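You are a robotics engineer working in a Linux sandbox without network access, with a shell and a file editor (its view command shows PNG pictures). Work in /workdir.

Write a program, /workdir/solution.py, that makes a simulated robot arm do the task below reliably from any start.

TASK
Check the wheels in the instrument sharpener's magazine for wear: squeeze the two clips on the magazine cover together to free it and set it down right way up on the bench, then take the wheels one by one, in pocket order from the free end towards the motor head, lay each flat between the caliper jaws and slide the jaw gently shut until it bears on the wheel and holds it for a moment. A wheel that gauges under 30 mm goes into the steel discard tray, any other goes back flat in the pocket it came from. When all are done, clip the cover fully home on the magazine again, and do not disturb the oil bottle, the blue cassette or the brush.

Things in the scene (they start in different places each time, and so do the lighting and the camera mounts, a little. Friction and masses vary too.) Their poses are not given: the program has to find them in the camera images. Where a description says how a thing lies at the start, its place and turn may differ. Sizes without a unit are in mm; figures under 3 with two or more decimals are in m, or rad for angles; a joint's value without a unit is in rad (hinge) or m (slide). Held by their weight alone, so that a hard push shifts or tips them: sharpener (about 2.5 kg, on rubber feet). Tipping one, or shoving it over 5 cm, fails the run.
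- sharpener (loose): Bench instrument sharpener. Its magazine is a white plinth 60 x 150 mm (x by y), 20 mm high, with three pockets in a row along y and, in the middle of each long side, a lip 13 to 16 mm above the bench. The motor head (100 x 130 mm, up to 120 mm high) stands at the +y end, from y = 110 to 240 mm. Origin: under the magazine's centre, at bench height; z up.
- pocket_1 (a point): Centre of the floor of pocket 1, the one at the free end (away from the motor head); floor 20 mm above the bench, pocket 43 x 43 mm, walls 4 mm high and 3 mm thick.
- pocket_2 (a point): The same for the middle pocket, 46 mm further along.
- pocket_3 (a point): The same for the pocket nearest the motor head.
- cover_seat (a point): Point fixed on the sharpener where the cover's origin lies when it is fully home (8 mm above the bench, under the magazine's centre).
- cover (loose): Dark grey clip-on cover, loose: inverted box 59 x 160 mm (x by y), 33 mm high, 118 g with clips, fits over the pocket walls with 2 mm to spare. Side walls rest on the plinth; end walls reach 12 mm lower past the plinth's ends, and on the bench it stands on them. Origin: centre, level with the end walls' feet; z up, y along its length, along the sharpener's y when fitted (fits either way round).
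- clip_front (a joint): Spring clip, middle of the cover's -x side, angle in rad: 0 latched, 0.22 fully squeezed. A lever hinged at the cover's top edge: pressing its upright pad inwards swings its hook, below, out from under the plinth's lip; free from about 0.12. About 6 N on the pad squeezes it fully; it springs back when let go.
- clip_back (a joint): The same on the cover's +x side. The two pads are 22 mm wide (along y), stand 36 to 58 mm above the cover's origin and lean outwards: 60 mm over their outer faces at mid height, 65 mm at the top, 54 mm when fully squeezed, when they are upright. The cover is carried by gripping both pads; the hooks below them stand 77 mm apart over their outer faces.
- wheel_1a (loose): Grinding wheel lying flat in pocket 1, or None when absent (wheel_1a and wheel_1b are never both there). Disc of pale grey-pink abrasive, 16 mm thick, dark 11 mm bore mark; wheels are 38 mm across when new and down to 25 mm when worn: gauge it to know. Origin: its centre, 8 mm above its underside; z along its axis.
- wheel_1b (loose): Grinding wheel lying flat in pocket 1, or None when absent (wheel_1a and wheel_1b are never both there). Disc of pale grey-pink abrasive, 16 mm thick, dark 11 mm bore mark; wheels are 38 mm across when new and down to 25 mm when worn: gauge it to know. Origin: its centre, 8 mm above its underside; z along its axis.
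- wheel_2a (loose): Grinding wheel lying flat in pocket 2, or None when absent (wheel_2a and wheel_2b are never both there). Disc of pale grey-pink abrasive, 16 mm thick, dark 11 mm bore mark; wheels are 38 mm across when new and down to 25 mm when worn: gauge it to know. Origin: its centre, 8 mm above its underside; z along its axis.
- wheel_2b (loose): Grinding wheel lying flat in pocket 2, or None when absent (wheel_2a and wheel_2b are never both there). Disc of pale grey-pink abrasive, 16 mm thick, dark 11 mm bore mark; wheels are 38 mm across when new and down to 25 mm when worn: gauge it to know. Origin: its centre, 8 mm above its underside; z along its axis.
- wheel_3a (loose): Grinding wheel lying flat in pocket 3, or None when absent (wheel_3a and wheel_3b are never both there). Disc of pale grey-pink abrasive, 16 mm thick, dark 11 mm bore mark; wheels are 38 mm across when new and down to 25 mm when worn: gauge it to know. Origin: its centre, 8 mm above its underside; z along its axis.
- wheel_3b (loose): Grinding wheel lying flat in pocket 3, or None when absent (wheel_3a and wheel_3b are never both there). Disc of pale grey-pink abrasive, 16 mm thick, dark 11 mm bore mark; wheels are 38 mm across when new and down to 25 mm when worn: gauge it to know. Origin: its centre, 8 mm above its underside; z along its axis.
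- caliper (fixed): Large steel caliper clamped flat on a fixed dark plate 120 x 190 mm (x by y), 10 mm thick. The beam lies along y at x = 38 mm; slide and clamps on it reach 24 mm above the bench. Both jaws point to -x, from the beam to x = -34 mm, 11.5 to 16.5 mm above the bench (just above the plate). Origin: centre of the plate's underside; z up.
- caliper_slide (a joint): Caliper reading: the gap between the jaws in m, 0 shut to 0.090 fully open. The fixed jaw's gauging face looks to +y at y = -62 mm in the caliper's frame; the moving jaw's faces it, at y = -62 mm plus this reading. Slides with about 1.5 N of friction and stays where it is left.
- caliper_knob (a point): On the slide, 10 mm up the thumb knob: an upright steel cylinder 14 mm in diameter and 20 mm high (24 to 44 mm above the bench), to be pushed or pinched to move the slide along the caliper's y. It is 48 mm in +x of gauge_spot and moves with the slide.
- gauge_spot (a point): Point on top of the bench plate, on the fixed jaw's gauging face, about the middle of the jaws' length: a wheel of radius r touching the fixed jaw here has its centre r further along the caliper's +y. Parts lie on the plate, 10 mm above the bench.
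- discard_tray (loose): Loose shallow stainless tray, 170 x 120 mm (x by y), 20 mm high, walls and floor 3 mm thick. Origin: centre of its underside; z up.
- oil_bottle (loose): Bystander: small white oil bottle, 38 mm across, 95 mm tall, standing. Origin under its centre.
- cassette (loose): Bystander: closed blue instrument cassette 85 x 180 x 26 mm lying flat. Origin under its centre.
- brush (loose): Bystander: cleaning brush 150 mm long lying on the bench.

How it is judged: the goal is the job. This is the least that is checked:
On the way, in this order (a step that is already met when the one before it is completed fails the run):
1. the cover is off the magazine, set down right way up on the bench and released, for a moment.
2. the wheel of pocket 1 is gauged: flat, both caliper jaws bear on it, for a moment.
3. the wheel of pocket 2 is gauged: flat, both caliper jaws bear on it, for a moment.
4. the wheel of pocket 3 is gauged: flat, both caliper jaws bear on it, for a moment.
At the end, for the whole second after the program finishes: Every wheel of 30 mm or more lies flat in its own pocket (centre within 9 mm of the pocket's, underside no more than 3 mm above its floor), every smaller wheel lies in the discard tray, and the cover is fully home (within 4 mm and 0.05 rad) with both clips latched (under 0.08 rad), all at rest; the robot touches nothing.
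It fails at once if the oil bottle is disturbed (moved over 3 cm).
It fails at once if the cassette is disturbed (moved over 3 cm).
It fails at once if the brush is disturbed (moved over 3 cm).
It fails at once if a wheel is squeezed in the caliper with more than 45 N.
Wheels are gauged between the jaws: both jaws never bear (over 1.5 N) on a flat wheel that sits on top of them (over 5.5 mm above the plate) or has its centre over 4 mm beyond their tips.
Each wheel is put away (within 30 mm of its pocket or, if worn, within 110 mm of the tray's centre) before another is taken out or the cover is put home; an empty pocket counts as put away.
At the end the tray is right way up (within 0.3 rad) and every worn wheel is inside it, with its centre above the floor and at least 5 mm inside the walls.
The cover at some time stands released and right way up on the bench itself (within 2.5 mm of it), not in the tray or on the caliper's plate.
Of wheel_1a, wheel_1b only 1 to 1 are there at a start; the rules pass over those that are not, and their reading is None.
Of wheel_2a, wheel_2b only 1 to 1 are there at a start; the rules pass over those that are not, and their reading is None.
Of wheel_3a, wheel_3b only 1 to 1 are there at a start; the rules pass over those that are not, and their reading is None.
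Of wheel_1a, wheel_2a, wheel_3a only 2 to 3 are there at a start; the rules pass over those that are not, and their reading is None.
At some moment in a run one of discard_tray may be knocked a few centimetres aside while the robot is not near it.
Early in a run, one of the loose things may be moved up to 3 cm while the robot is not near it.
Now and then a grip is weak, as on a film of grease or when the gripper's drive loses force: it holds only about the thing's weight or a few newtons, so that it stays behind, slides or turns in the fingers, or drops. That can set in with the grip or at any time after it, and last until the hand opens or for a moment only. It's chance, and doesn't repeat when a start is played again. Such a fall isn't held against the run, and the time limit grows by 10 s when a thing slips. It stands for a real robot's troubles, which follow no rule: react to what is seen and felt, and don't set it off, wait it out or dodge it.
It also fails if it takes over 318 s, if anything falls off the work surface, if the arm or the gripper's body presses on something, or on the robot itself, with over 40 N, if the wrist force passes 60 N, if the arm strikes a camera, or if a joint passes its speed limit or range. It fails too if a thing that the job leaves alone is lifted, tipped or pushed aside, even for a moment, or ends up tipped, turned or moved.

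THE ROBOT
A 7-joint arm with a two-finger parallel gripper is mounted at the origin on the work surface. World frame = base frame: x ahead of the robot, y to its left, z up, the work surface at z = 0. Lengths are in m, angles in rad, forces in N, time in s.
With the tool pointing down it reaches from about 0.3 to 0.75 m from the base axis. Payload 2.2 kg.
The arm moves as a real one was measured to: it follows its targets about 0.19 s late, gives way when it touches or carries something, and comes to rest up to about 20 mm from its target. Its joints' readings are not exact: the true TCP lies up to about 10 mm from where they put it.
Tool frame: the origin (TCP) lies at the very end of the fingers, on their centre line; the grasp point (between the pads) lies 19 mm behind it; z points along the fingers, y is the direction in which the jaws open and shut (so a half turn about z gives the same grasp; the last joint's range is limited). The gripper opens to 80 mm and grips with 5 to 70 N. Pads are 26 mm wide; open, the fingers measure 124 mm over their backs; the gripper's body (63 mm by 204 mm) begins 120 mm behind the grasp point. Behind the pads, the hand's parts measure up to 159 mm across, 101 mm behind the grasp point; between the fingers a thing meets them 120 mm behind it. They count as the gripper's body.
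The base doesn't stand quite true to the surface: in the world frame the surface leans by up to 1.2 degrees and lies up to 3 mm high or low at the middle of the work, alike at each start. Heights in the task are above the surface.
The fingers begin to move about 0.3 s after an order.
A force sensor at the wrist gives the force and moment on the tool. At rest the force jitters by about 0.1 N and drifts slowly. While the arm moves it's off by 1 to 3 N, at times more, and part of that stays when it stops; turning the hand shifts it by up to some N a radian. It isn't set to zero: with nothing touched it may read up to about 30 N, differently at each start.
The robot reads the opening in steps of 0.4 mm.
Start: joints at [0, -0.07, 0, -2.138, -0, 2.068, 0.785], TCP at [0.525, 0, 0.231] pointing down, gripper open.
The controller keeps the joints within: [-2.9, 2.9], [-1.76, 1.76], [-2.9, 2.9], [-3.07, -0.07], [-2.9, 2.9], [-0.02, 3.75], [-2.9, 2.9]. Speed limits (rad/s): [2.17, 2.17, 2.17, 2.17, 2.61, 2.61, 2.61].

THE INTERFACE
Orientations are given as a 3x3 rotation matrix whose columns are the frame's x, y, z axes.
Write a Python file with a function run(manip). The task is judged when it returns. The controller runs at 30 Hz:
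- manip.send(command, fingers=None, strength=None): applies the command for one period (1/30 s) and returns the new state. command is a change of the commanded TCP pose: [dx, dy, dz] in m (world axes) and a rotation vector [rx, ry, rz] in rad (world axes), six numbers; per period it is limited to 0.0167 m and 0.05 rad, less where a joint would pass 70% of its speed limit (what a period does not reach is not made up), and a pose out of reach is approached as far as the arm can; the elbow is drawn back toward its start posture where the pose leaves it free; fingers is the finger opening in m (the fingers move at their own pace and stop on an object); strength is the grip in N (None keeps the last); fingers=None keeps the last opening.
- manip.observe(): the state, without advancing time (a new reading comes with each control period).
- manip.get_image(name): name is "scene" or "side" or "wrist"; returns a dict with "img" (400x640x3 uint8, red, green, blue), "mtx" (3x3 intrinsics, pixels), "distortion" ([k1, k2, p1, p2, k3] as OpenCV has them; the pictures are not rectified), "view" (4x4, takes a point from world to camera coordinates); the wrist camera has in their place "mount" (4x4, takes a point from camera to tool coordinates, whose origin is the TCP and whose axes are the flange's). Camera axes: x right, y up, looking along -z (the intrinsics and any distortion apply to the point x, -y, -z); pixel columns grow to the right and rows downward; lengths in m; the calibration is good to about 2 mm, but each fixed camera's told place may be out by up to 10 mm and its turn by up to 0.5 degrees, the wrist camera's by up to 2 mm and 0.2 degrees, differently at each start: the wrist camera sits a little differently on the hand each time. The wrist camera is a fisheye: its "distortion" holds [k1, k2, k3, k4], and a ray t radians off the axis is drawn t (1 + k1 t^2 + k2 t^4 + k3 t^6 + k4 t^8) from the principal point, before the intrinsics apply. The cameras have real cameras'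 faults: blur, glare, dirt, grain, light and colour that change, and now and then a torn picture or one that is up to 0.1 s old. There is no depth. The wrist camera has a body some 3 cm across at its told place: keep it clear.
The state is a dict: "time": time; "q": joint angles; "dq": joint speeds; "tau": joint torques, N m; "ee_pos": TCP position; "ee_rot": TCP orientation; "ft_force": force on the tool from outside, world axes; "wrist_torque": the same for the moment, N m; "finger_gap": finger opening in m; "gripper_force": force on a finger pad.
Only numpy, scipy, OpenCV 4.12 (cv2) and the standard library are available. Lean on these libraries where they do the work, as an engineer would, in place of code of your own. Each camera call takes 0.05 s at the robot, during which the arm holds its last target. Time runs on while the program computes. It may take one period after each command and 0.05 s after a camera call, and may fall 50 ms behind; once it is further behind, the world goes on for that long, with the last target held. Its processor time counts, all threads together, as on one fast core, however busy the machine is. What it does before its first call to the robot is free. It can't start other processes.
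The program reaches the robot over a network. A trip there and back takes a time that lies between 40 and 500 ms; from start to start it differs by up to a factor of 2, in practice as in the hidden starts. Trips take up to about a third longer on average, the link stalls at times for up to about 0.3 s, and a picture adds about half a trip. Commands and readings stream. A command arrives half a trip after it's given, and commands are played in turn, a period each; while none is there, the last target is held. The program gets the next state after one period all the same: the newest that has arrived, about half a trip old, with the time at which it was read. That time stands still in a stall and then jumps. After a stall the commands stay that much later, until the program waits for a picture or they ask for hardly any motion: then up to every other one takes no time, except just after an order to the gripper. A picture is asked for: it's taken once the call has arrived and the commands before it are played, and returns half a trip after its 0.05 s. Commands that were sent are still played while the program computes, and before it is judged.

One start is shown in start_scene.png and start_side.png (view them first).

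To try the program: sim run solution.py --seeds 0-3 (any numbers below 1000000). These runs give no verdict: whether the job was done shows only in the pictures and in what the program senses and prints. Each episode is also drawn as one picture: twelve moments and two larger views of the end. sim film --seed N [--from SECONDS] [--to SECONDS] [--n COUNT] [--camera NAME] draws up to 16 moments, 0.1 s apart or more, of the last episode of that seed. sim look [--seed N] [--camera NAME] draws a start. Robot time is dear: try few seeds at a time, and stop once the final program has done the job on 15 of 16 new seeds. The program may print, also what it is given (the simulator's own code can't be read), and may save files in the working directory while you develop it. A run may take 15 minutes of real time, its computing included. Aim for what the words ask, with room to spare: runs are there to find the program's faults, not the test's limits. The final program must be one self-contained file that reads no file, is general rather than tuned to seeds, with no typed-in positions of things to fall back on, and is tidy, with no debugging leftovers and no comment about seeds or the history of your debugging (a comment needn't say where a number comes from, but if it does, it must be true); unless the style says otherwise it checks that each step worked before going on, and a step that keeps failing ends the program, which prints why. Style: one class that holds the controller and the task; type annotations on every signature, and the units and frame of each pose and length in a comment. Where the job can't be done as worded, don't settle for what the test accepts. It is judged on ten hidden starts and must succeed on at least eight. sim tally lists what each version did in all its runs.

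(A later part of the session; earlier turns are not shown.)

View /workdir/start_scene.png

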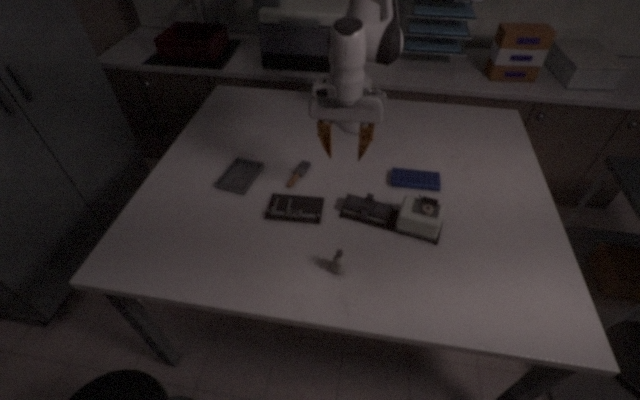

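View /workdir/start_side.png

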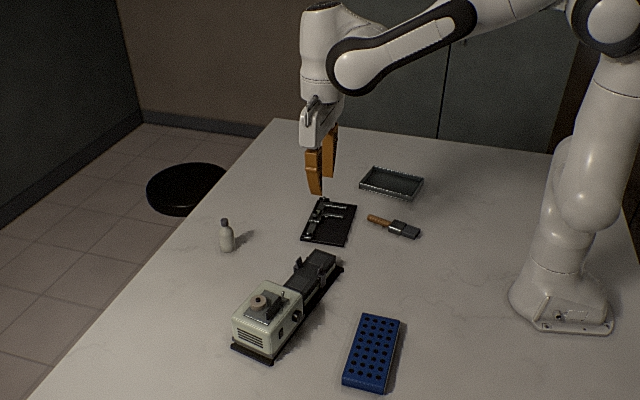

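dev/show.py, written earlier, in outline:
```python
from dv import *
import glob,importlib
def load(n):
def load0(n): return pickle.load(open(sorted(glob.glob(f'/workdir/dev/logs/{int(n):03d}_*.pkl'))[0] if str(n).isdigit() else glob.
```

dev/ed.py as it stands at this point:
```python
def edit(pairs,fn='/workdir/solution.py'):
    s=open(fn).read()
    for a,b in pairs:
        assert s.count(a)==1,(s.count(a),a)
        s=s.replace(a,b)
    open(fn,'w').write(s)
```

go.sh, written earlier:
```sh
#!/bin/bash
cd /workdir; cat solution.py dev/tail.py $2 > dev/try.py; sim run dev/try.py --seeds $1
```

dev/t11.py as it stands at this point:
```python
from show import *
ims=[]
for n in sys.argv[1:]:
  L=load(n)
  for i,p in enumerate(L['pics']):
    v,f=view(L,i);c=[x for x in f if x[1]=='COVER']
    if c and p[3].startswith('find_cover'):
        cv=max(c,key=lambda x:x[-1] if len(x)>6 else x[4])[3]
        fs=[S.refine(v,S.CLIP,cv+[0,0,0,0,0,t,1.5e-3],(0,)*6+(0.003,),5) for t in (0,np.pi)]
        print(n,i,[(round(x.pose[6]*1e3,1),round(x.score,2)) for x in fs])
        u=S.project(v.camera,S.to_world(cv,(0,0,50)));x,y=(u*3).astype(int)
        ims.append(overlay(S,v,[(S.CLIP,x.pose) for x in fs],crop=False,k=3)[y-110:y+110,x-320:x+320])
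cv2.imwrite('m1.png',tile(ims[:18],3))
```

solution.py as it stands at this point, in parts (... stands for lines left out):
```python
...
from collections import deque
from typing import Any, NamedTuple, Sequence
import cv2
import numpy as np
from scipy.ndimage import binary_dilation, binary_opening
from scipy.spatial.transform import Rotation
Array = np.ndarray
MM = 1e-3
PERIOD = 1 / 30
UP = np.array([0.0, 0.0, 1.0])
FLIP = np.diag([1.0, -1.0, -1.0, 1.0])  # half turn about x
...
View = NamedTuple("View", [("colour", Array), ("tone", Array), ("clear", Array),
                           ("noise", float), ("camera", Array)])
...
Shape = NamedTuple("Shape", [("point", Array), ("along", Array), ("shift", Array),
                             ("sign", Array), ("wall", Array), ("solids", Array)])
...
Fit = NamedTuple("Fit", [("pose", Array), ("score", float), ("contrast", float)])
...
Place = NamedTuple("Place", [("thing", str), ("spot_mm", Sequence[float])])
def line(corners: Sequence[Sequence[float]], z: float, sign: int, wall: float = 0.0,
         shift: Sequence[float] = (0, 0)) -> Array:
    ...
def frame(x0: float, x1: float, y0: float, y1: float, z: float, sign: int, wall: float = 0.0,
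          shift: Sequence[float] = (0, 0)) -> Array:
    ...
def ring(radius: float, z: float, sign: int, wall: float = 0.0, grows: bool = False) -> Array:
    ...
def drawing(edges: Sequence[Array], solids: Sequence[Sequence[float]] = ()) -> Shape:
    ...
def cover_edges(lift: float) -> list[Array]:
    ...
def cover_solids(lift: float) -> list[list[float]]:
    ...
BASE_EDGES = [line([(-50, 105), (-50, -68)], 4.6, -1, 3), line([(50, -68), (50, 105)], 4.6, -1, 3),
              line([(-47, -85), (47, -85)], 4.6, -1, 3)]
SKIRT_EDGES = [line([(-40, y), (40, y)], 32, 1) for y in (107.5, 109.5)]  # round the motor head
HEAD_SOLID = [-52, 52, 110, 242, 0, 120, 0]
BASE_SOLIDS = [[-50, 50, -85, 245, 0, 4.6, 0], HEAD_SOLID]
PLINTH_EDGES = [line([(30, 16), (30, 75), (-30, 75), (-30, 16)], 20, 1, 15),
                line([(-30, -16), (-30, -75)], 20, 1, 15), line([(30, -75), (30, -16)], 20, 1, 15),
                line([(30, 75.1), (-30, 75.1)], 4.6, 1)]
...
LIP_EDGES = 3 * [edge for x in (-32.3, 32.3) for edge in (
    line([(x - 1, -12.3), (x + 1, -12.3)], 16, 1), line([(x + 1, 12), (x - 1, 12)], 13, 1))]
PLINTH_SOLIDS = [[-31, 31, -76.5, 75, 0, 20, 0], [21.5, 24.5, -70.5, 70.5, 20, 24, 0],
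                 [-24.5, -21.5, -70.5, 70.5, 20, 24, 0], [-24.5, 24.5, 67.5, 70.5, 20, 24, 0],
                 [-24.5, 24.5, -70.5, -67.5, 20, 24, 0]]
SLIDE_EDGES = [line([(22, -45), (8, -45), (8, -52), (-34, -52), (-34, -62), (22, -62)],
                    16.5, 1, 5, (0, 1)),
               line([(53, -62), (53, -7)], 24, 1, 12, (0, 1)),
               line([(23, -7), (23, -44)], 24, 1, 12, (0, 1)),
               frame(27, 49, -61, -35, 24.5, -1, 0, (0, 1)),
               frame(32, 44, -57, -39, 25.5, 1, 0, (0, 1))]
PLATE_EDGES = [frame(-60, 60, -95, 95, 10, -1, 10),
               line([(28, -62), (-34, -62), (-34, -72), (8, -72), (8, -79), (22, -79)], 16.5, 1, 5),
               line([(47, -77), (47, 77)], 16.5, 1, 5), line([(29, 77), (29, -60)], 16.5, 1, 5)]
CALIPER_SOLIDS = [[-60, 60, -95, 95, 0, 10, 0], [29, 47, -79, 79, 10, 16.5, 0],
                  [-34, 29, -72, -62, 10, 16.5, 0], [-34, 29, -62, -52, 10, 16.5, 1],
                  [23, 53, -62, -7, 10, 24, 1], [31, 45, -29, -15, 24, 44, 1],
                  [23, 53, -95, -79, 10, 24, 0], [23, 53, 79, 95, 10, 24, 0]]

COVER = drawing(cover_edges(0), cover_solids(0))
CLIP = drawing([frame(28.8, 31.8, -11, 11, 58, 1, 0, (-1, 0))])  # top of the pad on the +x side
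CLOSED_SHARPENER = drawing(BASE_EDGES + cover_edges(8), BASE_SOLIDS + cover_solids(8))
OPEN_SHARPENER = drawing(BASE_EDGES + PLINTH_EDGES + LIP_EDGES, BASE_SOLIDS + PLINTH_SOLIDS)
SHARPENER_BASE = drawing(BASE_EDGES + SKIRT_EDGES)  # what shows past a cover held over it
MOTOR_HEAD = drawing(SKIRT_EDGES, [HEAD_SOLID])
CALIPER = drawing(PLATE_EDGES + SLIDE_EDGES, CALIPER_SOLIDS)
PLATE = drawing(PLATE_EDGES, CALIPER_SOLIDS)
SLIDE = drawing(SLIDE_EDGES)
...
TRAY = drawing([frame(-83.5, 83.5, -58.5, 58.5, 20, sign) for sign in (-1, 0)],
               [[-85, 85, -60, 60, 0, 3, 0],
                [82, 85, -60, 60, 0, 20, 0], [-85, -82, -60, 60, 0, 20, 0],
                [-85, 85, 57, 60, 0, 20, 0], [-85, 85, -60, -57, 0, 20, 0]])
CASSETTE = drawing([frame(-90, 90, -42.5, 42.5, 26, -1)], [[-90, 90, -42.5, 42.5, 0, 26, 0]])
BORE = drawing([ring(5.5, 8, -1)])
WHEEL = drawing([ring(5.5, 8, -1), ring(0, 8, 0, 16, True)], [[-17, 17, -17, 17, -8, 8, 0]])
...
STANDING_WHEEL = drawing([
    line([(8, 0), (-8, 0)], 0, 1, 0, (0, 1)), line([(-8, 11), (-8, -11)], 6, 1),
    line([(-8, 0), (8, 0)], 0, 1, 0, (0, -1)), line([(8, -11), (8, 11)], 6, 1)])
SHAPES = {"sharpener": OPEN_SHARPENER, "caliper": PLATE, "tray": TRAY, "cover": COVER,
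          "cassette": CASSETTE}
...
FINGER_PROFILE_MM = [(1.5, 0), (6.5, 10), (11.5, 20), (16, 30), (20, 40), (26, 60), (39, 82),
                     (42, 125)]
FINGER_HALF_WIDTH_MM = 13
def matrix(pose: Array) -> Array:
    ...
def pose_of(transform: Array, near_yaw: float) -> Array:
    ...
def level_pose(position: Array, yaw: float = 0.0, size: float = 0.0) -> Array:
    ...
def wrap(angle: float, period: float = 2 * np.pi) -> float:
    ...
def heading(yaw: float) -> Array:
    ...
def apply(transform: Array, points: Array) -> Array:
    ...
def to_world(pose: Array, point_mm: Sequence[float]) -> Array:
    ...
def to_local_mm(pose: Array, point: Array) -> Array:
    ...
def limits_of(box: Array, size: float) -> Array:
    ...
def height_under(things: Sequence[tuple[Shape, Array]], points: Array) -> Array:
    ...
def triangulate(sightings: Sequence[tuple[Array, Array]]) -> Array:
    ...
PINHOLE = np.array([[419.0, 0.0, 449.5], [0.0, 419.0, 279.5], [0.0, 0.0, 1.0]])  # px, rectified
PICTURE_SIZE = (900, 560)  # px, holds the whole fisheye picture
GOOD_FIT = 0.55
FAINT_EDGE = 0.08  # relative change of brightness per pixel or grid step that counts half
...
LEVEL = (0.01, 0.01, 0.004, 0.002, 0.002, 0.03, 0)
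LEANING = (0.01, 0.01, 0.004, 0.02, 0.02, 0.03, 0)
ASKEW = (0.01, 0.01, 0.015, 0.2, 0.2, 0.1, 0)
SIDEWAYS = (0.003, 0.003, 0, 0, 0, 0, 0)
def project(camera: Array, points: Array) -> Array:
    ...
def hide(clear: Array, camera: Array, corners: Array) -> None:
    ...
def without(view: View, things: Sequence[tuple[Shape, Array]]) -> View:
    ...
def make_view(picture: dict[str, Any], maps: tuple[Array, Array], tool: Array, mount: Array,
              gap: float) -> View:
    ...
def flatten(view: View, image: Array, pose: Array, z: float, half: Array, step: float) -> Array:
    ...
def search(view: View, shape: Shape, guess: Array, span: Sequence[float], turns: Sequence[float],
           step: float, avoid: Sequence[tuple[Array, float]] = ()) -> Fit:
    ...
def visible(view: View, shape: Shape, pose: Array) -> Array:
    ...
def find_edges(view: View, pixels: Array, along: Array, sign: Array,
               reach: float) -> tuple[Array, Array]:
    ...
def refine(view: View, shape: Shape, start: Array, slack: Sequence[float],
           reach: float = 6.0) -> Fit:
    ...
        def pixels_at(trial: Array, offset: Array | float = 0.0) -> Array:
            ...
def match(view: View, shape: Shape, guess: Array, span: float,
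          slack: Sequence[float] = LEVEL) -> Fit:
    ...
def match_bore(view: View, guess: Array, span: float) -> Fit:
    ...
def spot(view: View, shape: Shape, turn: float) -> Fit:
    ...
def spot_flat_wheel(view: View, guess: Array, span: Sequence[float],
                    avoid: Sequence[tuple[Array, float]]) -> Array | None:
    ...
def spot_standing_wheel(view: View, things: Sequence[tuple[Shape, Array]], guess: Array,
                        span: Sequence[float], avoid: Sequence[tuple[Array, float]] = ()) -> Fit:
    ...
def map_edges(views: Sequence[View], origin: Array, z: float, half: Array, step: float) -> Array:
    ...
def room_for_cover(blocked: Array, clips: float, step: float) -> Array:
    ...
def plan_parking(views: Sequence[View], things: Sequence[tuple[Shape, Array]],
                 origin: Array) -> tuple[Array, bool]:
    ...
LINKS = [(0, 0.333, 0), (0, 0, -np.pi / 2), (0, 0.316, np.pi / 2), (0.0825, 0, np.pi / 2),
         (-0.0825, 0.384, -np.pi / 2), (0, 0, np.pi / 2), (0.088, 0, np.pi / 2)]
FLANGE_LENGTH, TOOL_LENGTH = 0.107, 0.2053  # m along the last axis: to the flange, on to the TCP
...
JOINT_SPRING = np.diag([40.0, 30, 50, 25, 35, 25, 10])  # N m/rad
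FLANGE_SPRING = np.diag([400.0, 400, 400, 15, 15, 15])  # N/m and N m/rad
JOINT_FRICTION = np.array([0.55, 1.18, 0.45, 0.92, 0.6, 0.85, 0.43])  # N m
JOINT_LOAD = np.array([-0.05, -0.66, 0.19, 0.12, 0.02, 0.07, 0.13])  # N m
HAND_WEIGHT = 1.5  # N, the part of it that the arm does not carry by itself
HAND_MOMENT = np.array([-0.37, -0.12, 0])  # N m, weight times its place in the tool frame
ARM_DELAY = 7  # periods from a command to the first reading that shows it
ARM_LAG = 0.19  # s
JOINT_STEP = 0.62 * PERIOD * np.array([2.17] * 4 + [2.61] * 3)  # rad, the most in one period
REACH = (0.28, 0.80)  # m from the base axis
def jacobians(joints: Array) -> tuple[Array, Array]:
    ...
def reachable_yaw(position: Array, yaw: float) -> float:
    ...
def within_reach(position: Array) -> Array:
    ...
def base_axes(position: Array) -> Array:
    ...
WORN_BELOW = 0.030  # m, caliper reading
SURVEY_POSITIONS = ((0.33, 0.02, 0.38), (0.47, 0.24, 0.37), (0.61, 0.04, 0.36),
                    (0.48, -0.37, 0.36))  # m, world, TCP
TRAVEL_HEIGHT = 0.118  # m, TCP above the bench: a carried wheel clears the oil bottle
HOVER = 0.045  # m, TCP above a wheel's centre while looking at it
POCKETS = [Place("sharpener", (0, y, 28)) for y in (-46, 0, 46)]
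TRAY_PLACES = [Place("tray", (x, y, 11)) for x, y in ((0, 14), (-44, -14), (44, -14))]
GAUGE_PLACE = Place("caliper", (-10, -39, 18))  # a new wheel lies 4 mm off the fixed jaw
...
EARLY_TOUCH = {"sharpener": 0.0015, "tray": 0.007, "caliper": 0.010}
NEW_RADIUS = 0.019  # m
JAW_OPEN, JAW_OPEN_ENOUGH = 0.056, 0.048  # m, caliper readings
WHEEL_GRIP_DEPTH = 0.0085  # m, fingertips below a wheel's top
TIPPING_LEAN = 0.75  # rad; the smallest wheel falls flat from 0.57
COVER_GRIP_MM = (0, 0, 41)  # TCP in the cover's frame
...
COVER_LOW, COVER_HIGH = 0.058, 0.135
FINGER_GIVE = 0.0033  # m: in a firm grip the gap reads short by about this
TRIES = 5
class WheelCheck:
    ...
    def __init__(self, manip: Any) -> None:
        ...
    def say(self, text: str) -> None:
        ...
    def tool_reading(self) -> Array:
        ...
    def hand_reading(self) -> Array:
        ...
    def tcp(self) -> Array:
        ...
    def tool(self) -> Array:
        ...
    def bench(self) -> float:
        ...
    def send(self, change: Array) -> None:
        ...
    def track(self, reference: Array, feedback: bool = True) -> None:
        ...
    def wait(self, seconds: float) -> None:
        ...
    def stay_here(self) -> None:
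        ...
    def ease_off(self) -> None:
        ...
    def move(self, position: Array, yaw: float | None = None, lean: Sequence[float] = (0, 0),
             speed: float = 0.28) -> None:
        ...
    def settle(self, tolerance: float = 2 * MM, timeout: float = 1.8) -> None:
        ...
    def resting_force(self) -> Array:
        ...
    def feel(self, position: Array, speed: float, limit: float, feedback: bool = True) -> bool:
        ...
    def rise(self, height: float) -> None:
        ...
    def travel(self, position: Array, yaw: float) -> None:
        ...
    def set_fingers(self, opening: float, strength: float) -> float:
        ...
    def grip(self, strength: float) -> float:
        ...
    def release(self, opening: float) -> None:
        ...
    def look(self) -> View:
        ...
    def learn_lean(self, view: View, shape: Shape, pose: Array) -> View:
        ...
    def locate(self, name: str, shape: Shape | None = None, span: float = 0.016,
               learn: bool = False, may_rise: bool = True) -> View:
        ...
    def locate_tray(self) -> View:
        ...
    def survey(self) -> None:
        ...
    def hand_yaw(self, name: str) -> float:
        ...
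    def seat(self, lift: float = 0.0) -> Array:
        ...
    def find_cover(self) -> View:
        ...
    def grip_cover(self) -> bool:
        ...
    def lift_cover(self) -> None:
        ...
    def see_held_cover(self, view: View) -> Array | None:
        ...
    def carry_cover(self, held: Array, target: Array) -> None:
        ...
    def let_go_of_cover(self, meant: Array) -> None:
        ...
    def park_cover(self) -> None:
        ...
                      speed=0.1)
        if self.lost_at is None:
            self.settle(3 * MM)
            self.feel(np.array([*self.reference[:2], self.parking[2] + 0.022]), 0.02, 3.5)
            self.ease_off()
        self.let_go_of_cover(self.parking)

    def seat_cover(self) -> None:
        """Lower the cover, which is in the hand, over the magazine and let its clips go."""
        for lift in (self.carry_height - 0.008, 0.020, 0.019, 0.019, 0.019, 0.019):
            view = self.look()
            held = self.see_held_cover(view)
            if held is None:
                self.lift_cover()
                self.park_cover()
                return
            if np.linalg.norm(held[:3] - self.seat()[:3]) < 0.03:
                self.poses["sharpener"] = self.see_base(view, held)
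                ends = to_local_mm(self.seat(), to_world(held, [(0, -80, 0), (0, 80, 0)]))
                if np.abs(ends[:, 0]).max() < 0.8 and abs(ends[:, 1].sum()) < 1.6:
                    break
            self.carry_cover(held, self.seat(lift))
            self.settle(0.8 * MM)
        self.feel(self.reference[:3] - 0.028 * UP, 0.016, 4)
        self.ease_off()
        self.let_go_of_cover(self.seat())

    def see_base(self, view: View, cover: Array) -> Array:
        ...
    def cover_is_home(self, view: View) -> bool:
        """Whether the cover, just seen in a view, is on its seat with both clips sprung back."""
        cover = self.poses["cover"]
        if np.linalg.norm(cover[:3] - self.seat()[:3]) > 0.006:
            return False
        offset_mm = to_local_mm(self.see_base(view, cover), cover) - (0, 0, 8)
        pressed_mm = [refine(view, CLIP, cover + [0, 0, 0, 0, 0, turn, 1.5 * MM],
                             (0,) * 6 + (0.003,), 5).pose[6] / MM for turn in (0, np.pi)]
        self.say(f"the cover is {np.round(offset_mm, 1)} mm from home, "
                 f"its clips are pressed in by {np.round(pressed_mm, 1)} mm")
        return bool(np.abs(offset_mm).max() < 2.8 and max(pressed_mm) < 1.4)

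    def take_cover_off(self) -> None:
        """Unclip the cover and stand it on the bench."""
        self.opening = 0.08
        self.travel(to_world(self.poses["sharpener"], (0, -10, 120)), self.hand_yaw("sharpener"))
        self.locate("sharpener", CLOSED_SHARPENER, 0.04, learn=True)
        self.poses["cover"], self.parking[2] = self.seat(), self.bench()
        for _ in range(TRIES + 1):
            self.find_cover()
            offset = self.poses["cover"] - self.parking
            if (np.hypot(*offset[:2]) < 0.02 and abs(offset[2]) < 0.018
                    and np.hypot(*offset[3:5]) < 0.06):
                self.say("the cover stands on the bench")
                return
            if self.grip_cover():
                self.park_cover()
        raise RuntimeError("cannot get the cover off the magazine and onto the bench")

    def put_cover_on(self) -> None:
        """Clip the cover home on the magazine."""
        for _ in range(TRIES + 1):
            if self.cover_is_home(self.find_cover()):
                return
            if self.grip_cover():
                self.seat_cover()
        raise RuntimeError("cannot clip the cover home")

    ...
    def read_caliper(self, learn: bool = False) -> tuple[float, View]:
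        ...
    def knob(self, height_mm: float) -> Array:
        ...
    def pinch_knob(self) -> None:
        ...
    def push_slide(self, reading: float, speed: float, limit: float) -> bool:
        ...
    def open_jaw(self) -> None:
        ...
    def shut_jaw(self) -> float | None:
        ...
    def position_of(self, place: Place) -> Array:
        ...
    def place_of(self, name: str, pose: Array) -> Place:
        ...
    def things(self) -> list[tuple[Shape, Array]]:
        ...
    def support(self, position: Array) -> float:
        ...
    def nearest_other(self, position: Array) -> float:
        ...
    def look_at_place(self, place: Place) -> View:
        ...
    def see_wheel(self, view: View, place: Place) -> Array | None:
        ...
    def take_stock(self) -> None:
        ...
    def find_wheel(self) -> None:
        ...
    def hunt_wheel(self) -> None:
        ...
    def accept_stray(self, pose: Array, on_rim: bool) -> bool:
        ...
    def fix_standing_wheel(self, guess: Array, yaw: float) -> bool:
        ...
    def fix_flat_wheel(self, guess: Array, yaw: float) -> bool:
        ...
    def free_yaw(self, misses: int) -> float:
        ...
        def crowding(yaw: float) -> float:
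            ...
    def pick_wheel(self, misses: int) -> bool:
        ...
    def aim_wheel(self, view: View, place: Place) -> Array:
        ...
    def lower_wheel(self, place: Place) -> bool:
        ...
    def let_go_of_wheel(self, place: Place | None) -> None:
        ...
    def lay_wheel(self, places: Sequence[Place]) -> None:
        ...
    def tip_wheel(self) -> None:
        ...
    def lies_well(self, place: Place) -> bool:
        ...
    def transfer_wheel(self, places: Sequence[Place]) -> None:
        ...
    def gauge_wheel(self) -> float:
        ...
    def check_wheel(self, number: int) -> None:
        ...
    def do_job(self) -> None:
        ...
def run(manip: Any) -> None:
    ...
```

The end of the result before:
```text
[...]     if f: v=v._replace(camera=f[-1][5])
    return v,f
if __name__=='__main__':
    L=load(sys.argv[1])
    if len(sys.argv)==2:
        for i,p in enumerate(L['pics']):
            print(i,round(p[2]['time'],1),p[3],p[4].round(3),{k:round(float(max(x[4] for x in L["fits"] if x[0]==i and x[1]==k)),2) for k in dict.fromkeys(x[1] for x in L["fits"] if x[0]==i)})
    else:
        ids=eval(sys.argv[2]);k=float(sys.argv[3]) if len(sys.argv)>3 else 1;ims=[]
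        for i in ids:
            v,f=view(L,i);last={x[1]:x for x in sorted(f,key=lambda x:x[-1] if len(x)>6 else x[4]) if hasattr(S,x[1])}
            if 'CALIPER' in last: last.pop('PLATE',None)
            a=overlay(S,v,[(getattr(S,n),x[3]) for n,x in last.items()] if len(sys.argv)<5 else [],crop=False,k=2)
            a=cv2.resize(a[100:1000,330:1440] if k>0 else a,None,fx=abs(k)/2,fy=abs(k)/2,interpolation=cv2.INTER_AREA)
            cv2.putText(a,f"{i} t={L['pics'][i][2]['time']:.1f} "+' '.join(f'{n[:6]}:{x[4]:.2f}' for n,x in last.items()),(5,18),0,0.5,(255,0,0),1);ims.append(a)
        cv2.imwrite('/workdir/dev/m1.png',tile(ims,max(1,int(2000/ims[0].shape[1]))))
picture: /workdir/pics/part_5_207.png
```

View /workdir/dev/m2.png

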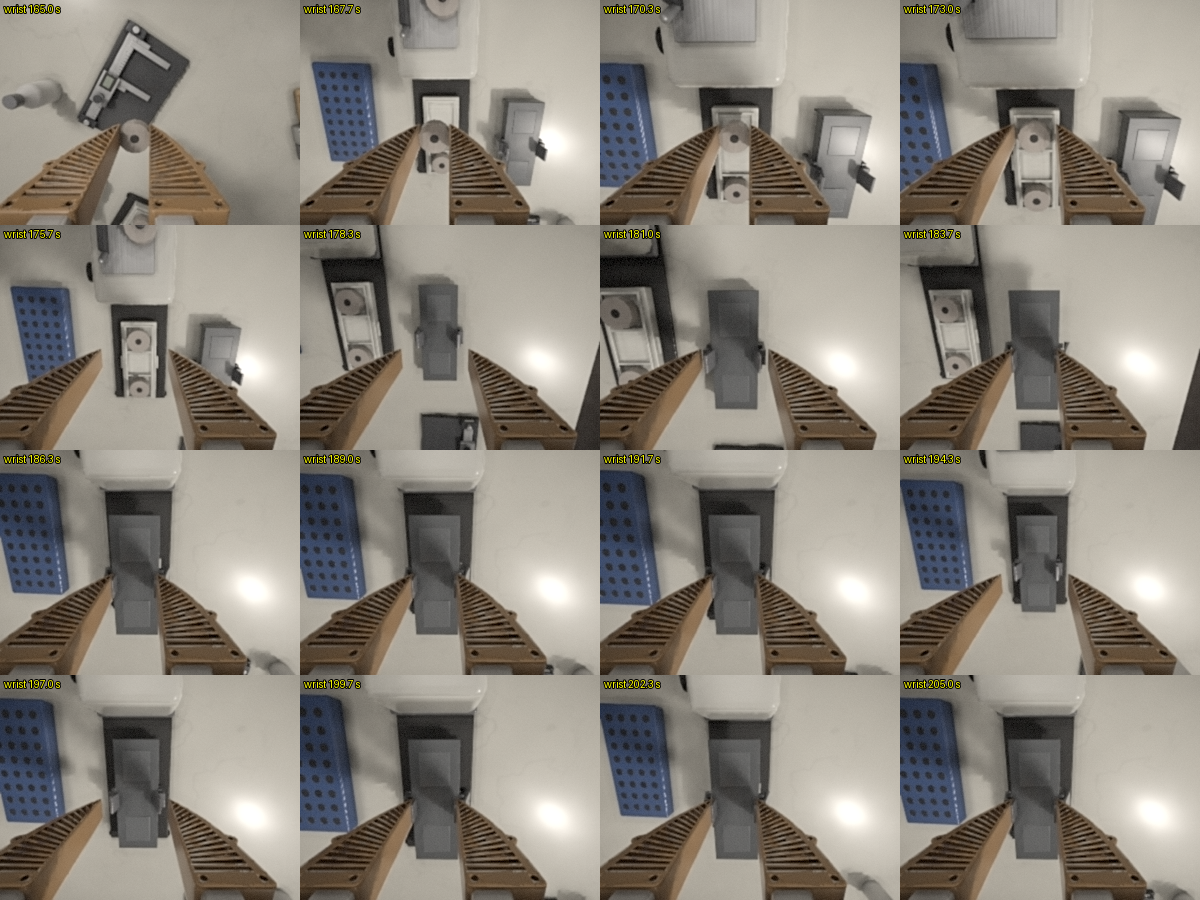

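```bash
cd /workdir; cat > dev/coveronly.py <<'E'

WheelCheck.check_wheel = lambda self, n: None; WheelCheck.open_jaw = lambda self: None
TRIES = 3
E
dev/go.sh 207 dev/coveronly.py | grep -v ' at \[.*turned'; cd dev; python3 t11.py 22
```

View /workdir/dev/m1.png

```text
seed 207: ran (109.91 s, 2.52 s of it while the program computed)
  peaks (forces smoothed over 0.04 s; joint_speed as a share of its limit): {'wrist_N': 5.53, 'joint_speed': 0.52}
  printed:
     31.8 s  the cover stands on the bench
     55.4 s  the cover is [ 0.6  0.8 -0.4] mm from home, its clips are pressed in by [0.3 1.8] mm
     73.5 s  the cover is [ 0.6  0.6 -0.3] mm from home, its clips are pressed in by [0.3 1.8] mm
     91.0 s  the cover is [ 0.6  0.8 -0.2] mm from home, its clips are pressed in by [0.4 1.8] mm
    107.8 s  stopped: cannot clip the cover home
    log dev/logs/022_11a6.pkl
seed 207 drawn, picture: /workdir/pics/film_37_207.png
1 run
22 11 [(np.float64(0.4), np.float64(0.33)), (np.float64(1.8), np.float64(0.47))]
22 13 [(np.float64(0.2), np.float64(0.33)), (np.float64(1.9), np.float64(0.33))]
22 15 [(np.float64(0.3), np.float64(0.0)), (np.float64(2.0), np.float64(0.47))]
22 21 [(np.float64(0.3), np.float64(0.33)), (np.float64(1.8), np.float64(0.53))]
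22 26 [(np.float64(0.3), np.float64(0.33)), (np.float64(1.8), np.float64(0.53))]
22 31 [(np.float64(0.4), np.float64(0.33)), (np.float64(1.8), np.float64(0.53))]
```

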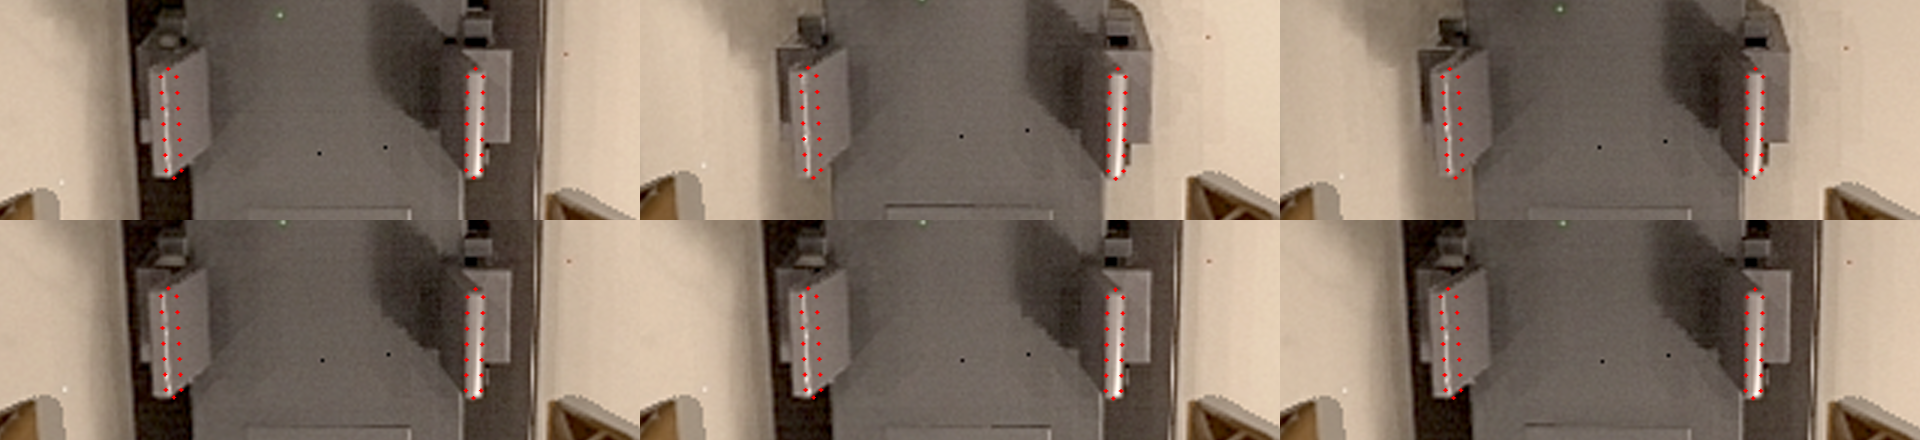

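```bash
cd /workdir/dev; cat > t23.py <<'E'
from show import *
import os
if not os.path.exists('clipviews.pkl'):
  out=[]
  for n in range(0,23):
    if n==13: continue
    try: L=load(n)
    except Exception as e: print(n,e);continue
    for i,p in enumerate(L['pics']):
      if not p[3].startswith('find_cover'): continue
      v,f=view(L,i);c=[x for x in f if x[1]=='COVER']
      if not c: continue
      cv=max(c,key=lambda x:x[-1] if len(x)>6 else x[4])
      if cv[4]<0.55: continue
      out.append((n,i,v,cv[3],p[2]['ee_pos']))
  pickle.dump([(n,i,tuple(v),c,e) for n,i,v,c,e in out],open('clipviews.pkl','wb'))
D=[(n,i,S.View(*v),c,e) for n,i,v,c,e in pickle.load(open('clipviews.pkl','rb'))]
OUT=S.drawing([S.line([(31.8,-11),(31.8,11)],58,1,0,(-1,0))]*2)
def est(v,cv,shape,k):
    if k: v=v._replace(tone=cv2.morphologyEx(v.tone,cv2.MORPH_OPEN,np.ones((k,k))))
    return [S.refine(v,shape,cv+[0,0,0,0,0,t,1.5e-3],(0,)*6+(0.003,),5).pose[6]*1e3 for t in (0,np.pi)]
R=[]
for n,i,v,cv,e in D:
    if np.hypot(*(cv[:2]-e[:2]))>0.035: continue
    r=[est(v,cv,sh,k) for sh,k in ((S.CLIP,0),(S.CLIP,5),(OUT,0),(OUT,5),(OUT,7))]
    R.append(r);print(n,i,round(cv[2]*1e3),round(np.hypot(*cv[3:5]),2),' | '.join('%5.1f %5.1f'%tuple(x) for x in r))
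R=np.array(R);print(np.percentile(R,[1,50,95,100],axis=(0,2)).round(2))
E
python3 t23.py
```

```text
2 8 9 0.01  -0.1  -0.1 |   1.8  -0.1 |  -0.3  -0.1 |  -0.3  -0.4 |  -0.3  -0.9
2 10 0 0.01   0.1  -0.1 |   0.5  -0.1 |  -0.2  -0.2 |  -0.2  -0.5 |  -0.2  -1.0
4 13 7 0.0   0.2  -0.2 |   0.2  -0.2 |   0.1  -0.2 |  -0.1  -0.4 |  -0.4  -0.9
4 15 -2 0.01   0.2  -0.1 |   0.2  -0.1 |   0.1  -0.0 |   0.0  -0.4 |  -0.3  -1.1
4 45 -2 0.02   0.1  -0.0 |   0.0  -0.0 |  -0.0   0.0 |  -0.1  -0.3 |  -0.5  -1.0
4 50 8 0.01   0.2  -0.0 |   0.0  -0.0 |   0.2  -0.1 |  -0.2  -0.2 |  -0.5  -0.8
5 10 7 0.01  -0.1  -0.1 |  -0.0  -0.2 |  -0.3  -0.3 |  -0.3  -0.5 |  -0.4  -1.1
5 12 -2 0.01  -0.3   0.1 |  -0.2   0.1 |  -0.5  -0.1 |  -0.5  -0.2 |  -0.7  -0.8
6 11 9 0.01  -0.0   0.2 |   0.2  -0.1 |   1.7   0.3 |  -0.6  -0.2 |  -1.0  -0.6
6 13 -2 0.01   2.1   0.4 |   0.3  -0.1 |   1.9   0.5 |   0.1  -0.2 |  -0.0   1.5
7 10 9 0.01   0.3  -0.4 |   0.3   0.3 |   0.1  -0.7 |  -0.0  -0.7 |  -0.7  -0.7
7 12 -1 0.02   0.1  -0.1 |   0.1   0.3 |  -0.1  -0.3 |  -0.2  -0.3 |   1.5  -0.4
7 47 -1 0.02   0.3  -0.3 |   0.3  -0.0 |   0.2  -0.5 |  -0.0  -0.5 |  -0.7  -0.6
7 53 10 0.02   0.2  -0.1 |   0.2   0.3 |  -0.0  -0.5 |  -0.1  -0.5 |  -0.8  -0.5
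9 11 9 0.01   1.9   0.3 |   0.2  -0.1 |   1.7   0.3 |  -0.6  -0.2 |  -1.0  -0.5
9 13 -2 0.02   1.9   0.5 |   0.3  -0.0 |   1.8   0.6 |  -0.3  -0.0 |  -0.4   1.5
10 10 7 0.0  -0.1  -0.2 |   0.1  -0.2 |  -0.3  -0.3 |  -0.3  -0.5 |  -0.4  -1.2
10 12 -2 0.01  -0.2   0.1 |  -0.1   0.1 |  -0.4  -0.1 |  -0.4  -0.3 |  -0.6  -0.9
10 41 -3 0.01  -0.1  -0.2 |  -0.0  -0.2 |  -0.4  -0.3 |  -0.3  -0.5 |  -0.4  -1.0
10 45 7 0.01  -0.0  -0.2 |   0.2  -0.2 |  -0.3  -0.3 |  -0.3  -0.5 |  -0.4  -1.1
11 15 10 0.01  -0.2   0.0 |   0.0  -0.0 |   1.7   0.1 |  -0.6  -0.2 |  -0.7  -0.7
12 12 9 0.0   0.1   0.0 |   0.5  -0.1 |  -0.1   0.1 |  -0.2  -0.3 |  -0.2  -1.0
12 14 1 0.01   0.3   0.0 |   0.7  -0.0 |   0.1   0.3 |   0.1  -0.1 |   0.1   4.2
12 45 1 0.02  -0.1   0.3 |   0.0   0.2 |  -0.2   0.5 |  -0.2  -0.1 |  -0.4  -0.5
12 51 9 0.01  -0.1   0.1 |   0.4   0.0 |  -0.3   0.3 |  -0.3  -0.2 |  -0.3  -2.0
14 12 9 0.0   0.1  -0.0 |   0.4  -0.1 |  -0.1   0.1 |  -0.1  -0.4 |  -0.2  -1.1
14 14 1 0.01  -0.0   0.1 |   0.3   0.0 |  -0.2   0.4 |  -0.2  -0.2 |  -0.3   4.5
14 43 1 0.02   0.0   0.1 |   0.3   0.0 |  -0.1   0.4 |  -0.2  -0.1 |  -0.3   1.5
14 50 9 0.01   0.1  -0.1 |   0.6  -0.2 |  -0.1   0.1 |  -0.1  -0.4 |  -0.2  -0.9
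15 12 9 0.0   0.1  -0.0 |   0.5  -0.1 |  -0.1   0.1 |  -0.1  -0.3 |  -0.2  -1.1
15 14 1 0.01   0.1   0.0 |   0.3  -0.1 |  -0.1   0.4 |  -0.1  -0.3 |  -0.2   4.5
16 12 9 0.0   0.1  -0.0 |   0.5  -0.1 |  -0.1   0.1 |  -0.1  -0.3 |  -0.2  -1.0
16 14 1 0.01  -0.0   0.1 |   0.3   0.0 |  -0.2   0.4 |  -0.2  -0.2 |  -0.4   1.5
17 13 9 0.01   0.1  -0.0 |   0.4  -0.1 |   2.0   0.2 |  -0.1  -0.4 |  -0.3  -1.0
17 15 1 0.02   0.1   0.1 |   0.3   0.0 |   0.0   0.3 |   0.0  -0.1 |  -0.2   1.5
17 19 1 0.02  -0.1   0.2 |   0.1   0.1 |   1.9   0.5 |  -0.2  -0.1 |  -0.4   1.5
17 24 9 0.01   0.1   0.1 |   0.2  -0.1 |  -0.1   0.2 |  -0.1  -0.3 |  -0.3  -0.7
18 12 9 0.01   0.0  -0.3 |   0.0  -0.3 |  -0.2  -0.4 |  -0.2  -0.5 |  -0.4  -1.1
18 14 -2 0.02  -0.3  -0.0 |  -0.2  -0.1 |  -0.4   1.2 |  -0.5  -0.4 |  -0.7  -1.1
18 16 -1 0.02  -0.2  -0.2 |  -0.1  -0.2 |  -0.3  -0.3 |  -0.3  -0.5 |  -0.6  -1.2
18 21 -1 0.02  -0.1  -0.1 |   0.3  -0.0 |  -0.2  -0.3 |  -0.4  -0.8 |  -0.6   1.5
18 24 0 0.01  -0.0  -0.0 |   0.0  -0.0 |  -0.1   0.2 |  -0.2  -0.1 |  -0.3   4.3
18 29 9 0.01  -0.1  -0.0 |  -0.0  -0.1 |  -0.4  -0.2 |  -0.4  -0.4 |  -0.5  -0.9
19 12 8 0.0  -0.0  -0.1 |  -0.2  -0.2 |  -0.3  -0.2 |  -0.3  -0.4 |  -0.3  -1.0
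19 14 -1 0.01  -0.1  -0.1 |   0.3  -0.1 |  -0.4  -0.2 |  -0.4  -0.5 |  -0.5  -1.1
19 17 -1 0.01  -0.0  -0.2 |   0.0  -0.2 |  -0.2  -0.2 |  -0.2  -0.6 |  -0.3   1.5
19 20 -1 0.01  -0.1   0.1 |   0.1  -0.0 |  -0.4   0.1 |  -0.4  -0.3 |  -0.4  -1.0
19 24 -2 0.0  -0.0  -0.0 |   0.1  -0.1 |  -0.3  -0.1 |  -0.3  -0.4 |  -0.4   1.5
19 30 -1 0.0   0.0  -0.1 |  -0.2  -0.1 |  -0.3  -0.2 |  -0.3  -0.6 |  -0.3   4.3
19 37 8 0.01   0.3  -0.2 |  -0.1  -0.2 |  -0.2  -0.2 |  -0.2  -0.6 |  -0.2  -1.3
21 14 8 0.0  -0.1  -0.1 |   0.4  -0.2 |  -0.3  -0.2 |  -0.3  -0.4 |  -0.4  -1.1
21 17 0 0.02  -0.3   0.2 |  -0.1   0.1 |  -0.5   0.1 |  -0.5  -0.2 |  -0.6   1.5
21 74 -1 0.02  -0.6   0.2 |  -0.5   0.2 |  -0.7   0.1 |  -0.7  -0.2 |  -0.8   1.5
21 79 8 0.01  -0.2   0.0 |   0.3  -0.0 |  -0.4  -0.1 |  -0.4  -0.3 |  -0.5  -0.6
22 11 10 0.01   0.4   1.8 |   0.2   0.5 |   0.4   1.8 |  -0.1  -0.5 |  -0.6  -0.6
22 13 3 0.0   0.2   1.9 |   0.1   0.5 |   0.4   2.0 |  -0.2  -0.1 |   1.5  -0.2
22 15 2 0.0   0.3   2.0 |   0.2   0.4 |   0.5   1.9 |  -0.1  -0.1 |  -0.7  -0.3
22 21 10 0.0   0.3   1.8 |   0.2   0.4 |   0.4   1.8 |  -0.1  -0.5 |  -0.6  -0.5
22 26 10 0.0   0.3   1.8 |   0.1   0.4 |   0.3   1.8 |  -0.2  -0.4 |  -0.5  -0.5
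22 31 10 0.01   0.4   1.8 |   0.2  -0.4 |   0.4   1.8 |  -0.1  -0.5 |  -0.5  -0.5
[[-0.37 -0.39 -0.65 -0.7  -1.25]
 [ 0.    0.03 -0.06 -0.28 -0.47]
 [ 1.8   0.47  1.77 -0.05  1.5 ]
 [ 2.06  1.79  2.03  0.1   4.52]]
```

```bash
cd /workdir/dev; cp ../solution.py sol_v18.py; python3 - <<'E'
from ed import edit
edit([('''CLIP = drawing([frame(28.8, 31.8, -11, 11, 58, 1, 0, (-1, 0))])  # top of the pad on the +x side
''','''# The top outer edge of the pad on the +x side, doubled to give a fit enough samples.
CLIP = drawing(2 * [line([(32.1, -11), (32.1, 11)], 58, 1, 0, (-1, 0))])
'''),
('''        pressed_mm = [refine(view, CLIP, cover + [0, 0, 0, 0, 0, turn, 1.5 * MM],
''','''        # A glint along a pad would pass for its edge, so thin bright lines are taken out.
        matt = view._replace(tone=cv2.morphologyEx(view.tone, cv2.MORPH_OPEN, np.ones((5, 5))))
        pressed_mm = [refine(matt, CLIP, cover + [0, 0, 0, 0, 0, turn, 1.5 * MM],
'''),
('''        for _ in range(TRIES + 1):
            if self.cover_is_home(self.find_cover()):
                return
            if self.grip_cover():
                self.seat_cover()
''','''        for attempt in range(TRIES + 1):
            if self.cover_is_home(self.find_cover()):
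                return
            if attempt < TRIES and self.grip_cover():
                self.seat_cover()
''')])
E
cat > high.py <<'E'

WheelCheck.check_wheel = lambda self, n: None; WheelCheck.open_jaw = lambda self: None
_H = [0.005, 0.003]
_eo = WheelCheck.ease_off
def _ease(self):
    _eo(self)
    if _sys._getframe(1).f_code.co_name == 'seat_cover' and _H:
        h = _H.pop(0); z = self.tcp()[2]
        self.move(self.reference[:3] + h * UP); self.settle(0.8 * MM); print('let go high by', self.tcp()[2] - z)
WheelCheck.ease_off = _ease
E
cd ..; dev/go.sh 207 dev/high.py | grep -v ' at \[.*turned'; cd dev; sed -i 's/fs=\[S.refine(v,/fs=[S.refine(v._replace(tone=cv2.morphologyEx(v.tone,cv2.MORPH_OPEN,np.ones((5,5)))),/' t11.py; python3 t11.py 23
```

View /workdir/dev/m1.png

```text
seed 207: ran (58.23 s, 2.12 s of it while the program computed)
  peaks (forces smoothed over 0.04 s; joint_speed as a share of its limit): {'wrist_N': 4.14, 'joint_speed': 0.52}
  printed:
     32.1 s  the cover stands on the bench
    let go high by 0.003800694363051839
     56.4 s  the cover is [ 0.5 -0.1 -0.3] mm from home, its clips are pressed in by [ 0.1 -0.2] mm
     56.4 s  done
    log dev/logs/023_11a6.pkl
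seed 207 drawn, picture: /workdir/pics/film_38_207.png
1 run
23 11 [(np.float64(0.2), np.float64(0.0)), (np.float64(-0.2), np.float64(0.0))]
23 13 [(np.float64(0.1), np.float64(0.0)), (np.float64(0.2), np.float64(0.0))]
23 15 [(np.float64(0.3), np.float64(0.0)), (np.float64(0.1), np.float64(0.0))]
23 21 [(np.float64(0.1), np.float64(0.0)), (np.float64(-0.2), np.float64(0.0))]
```

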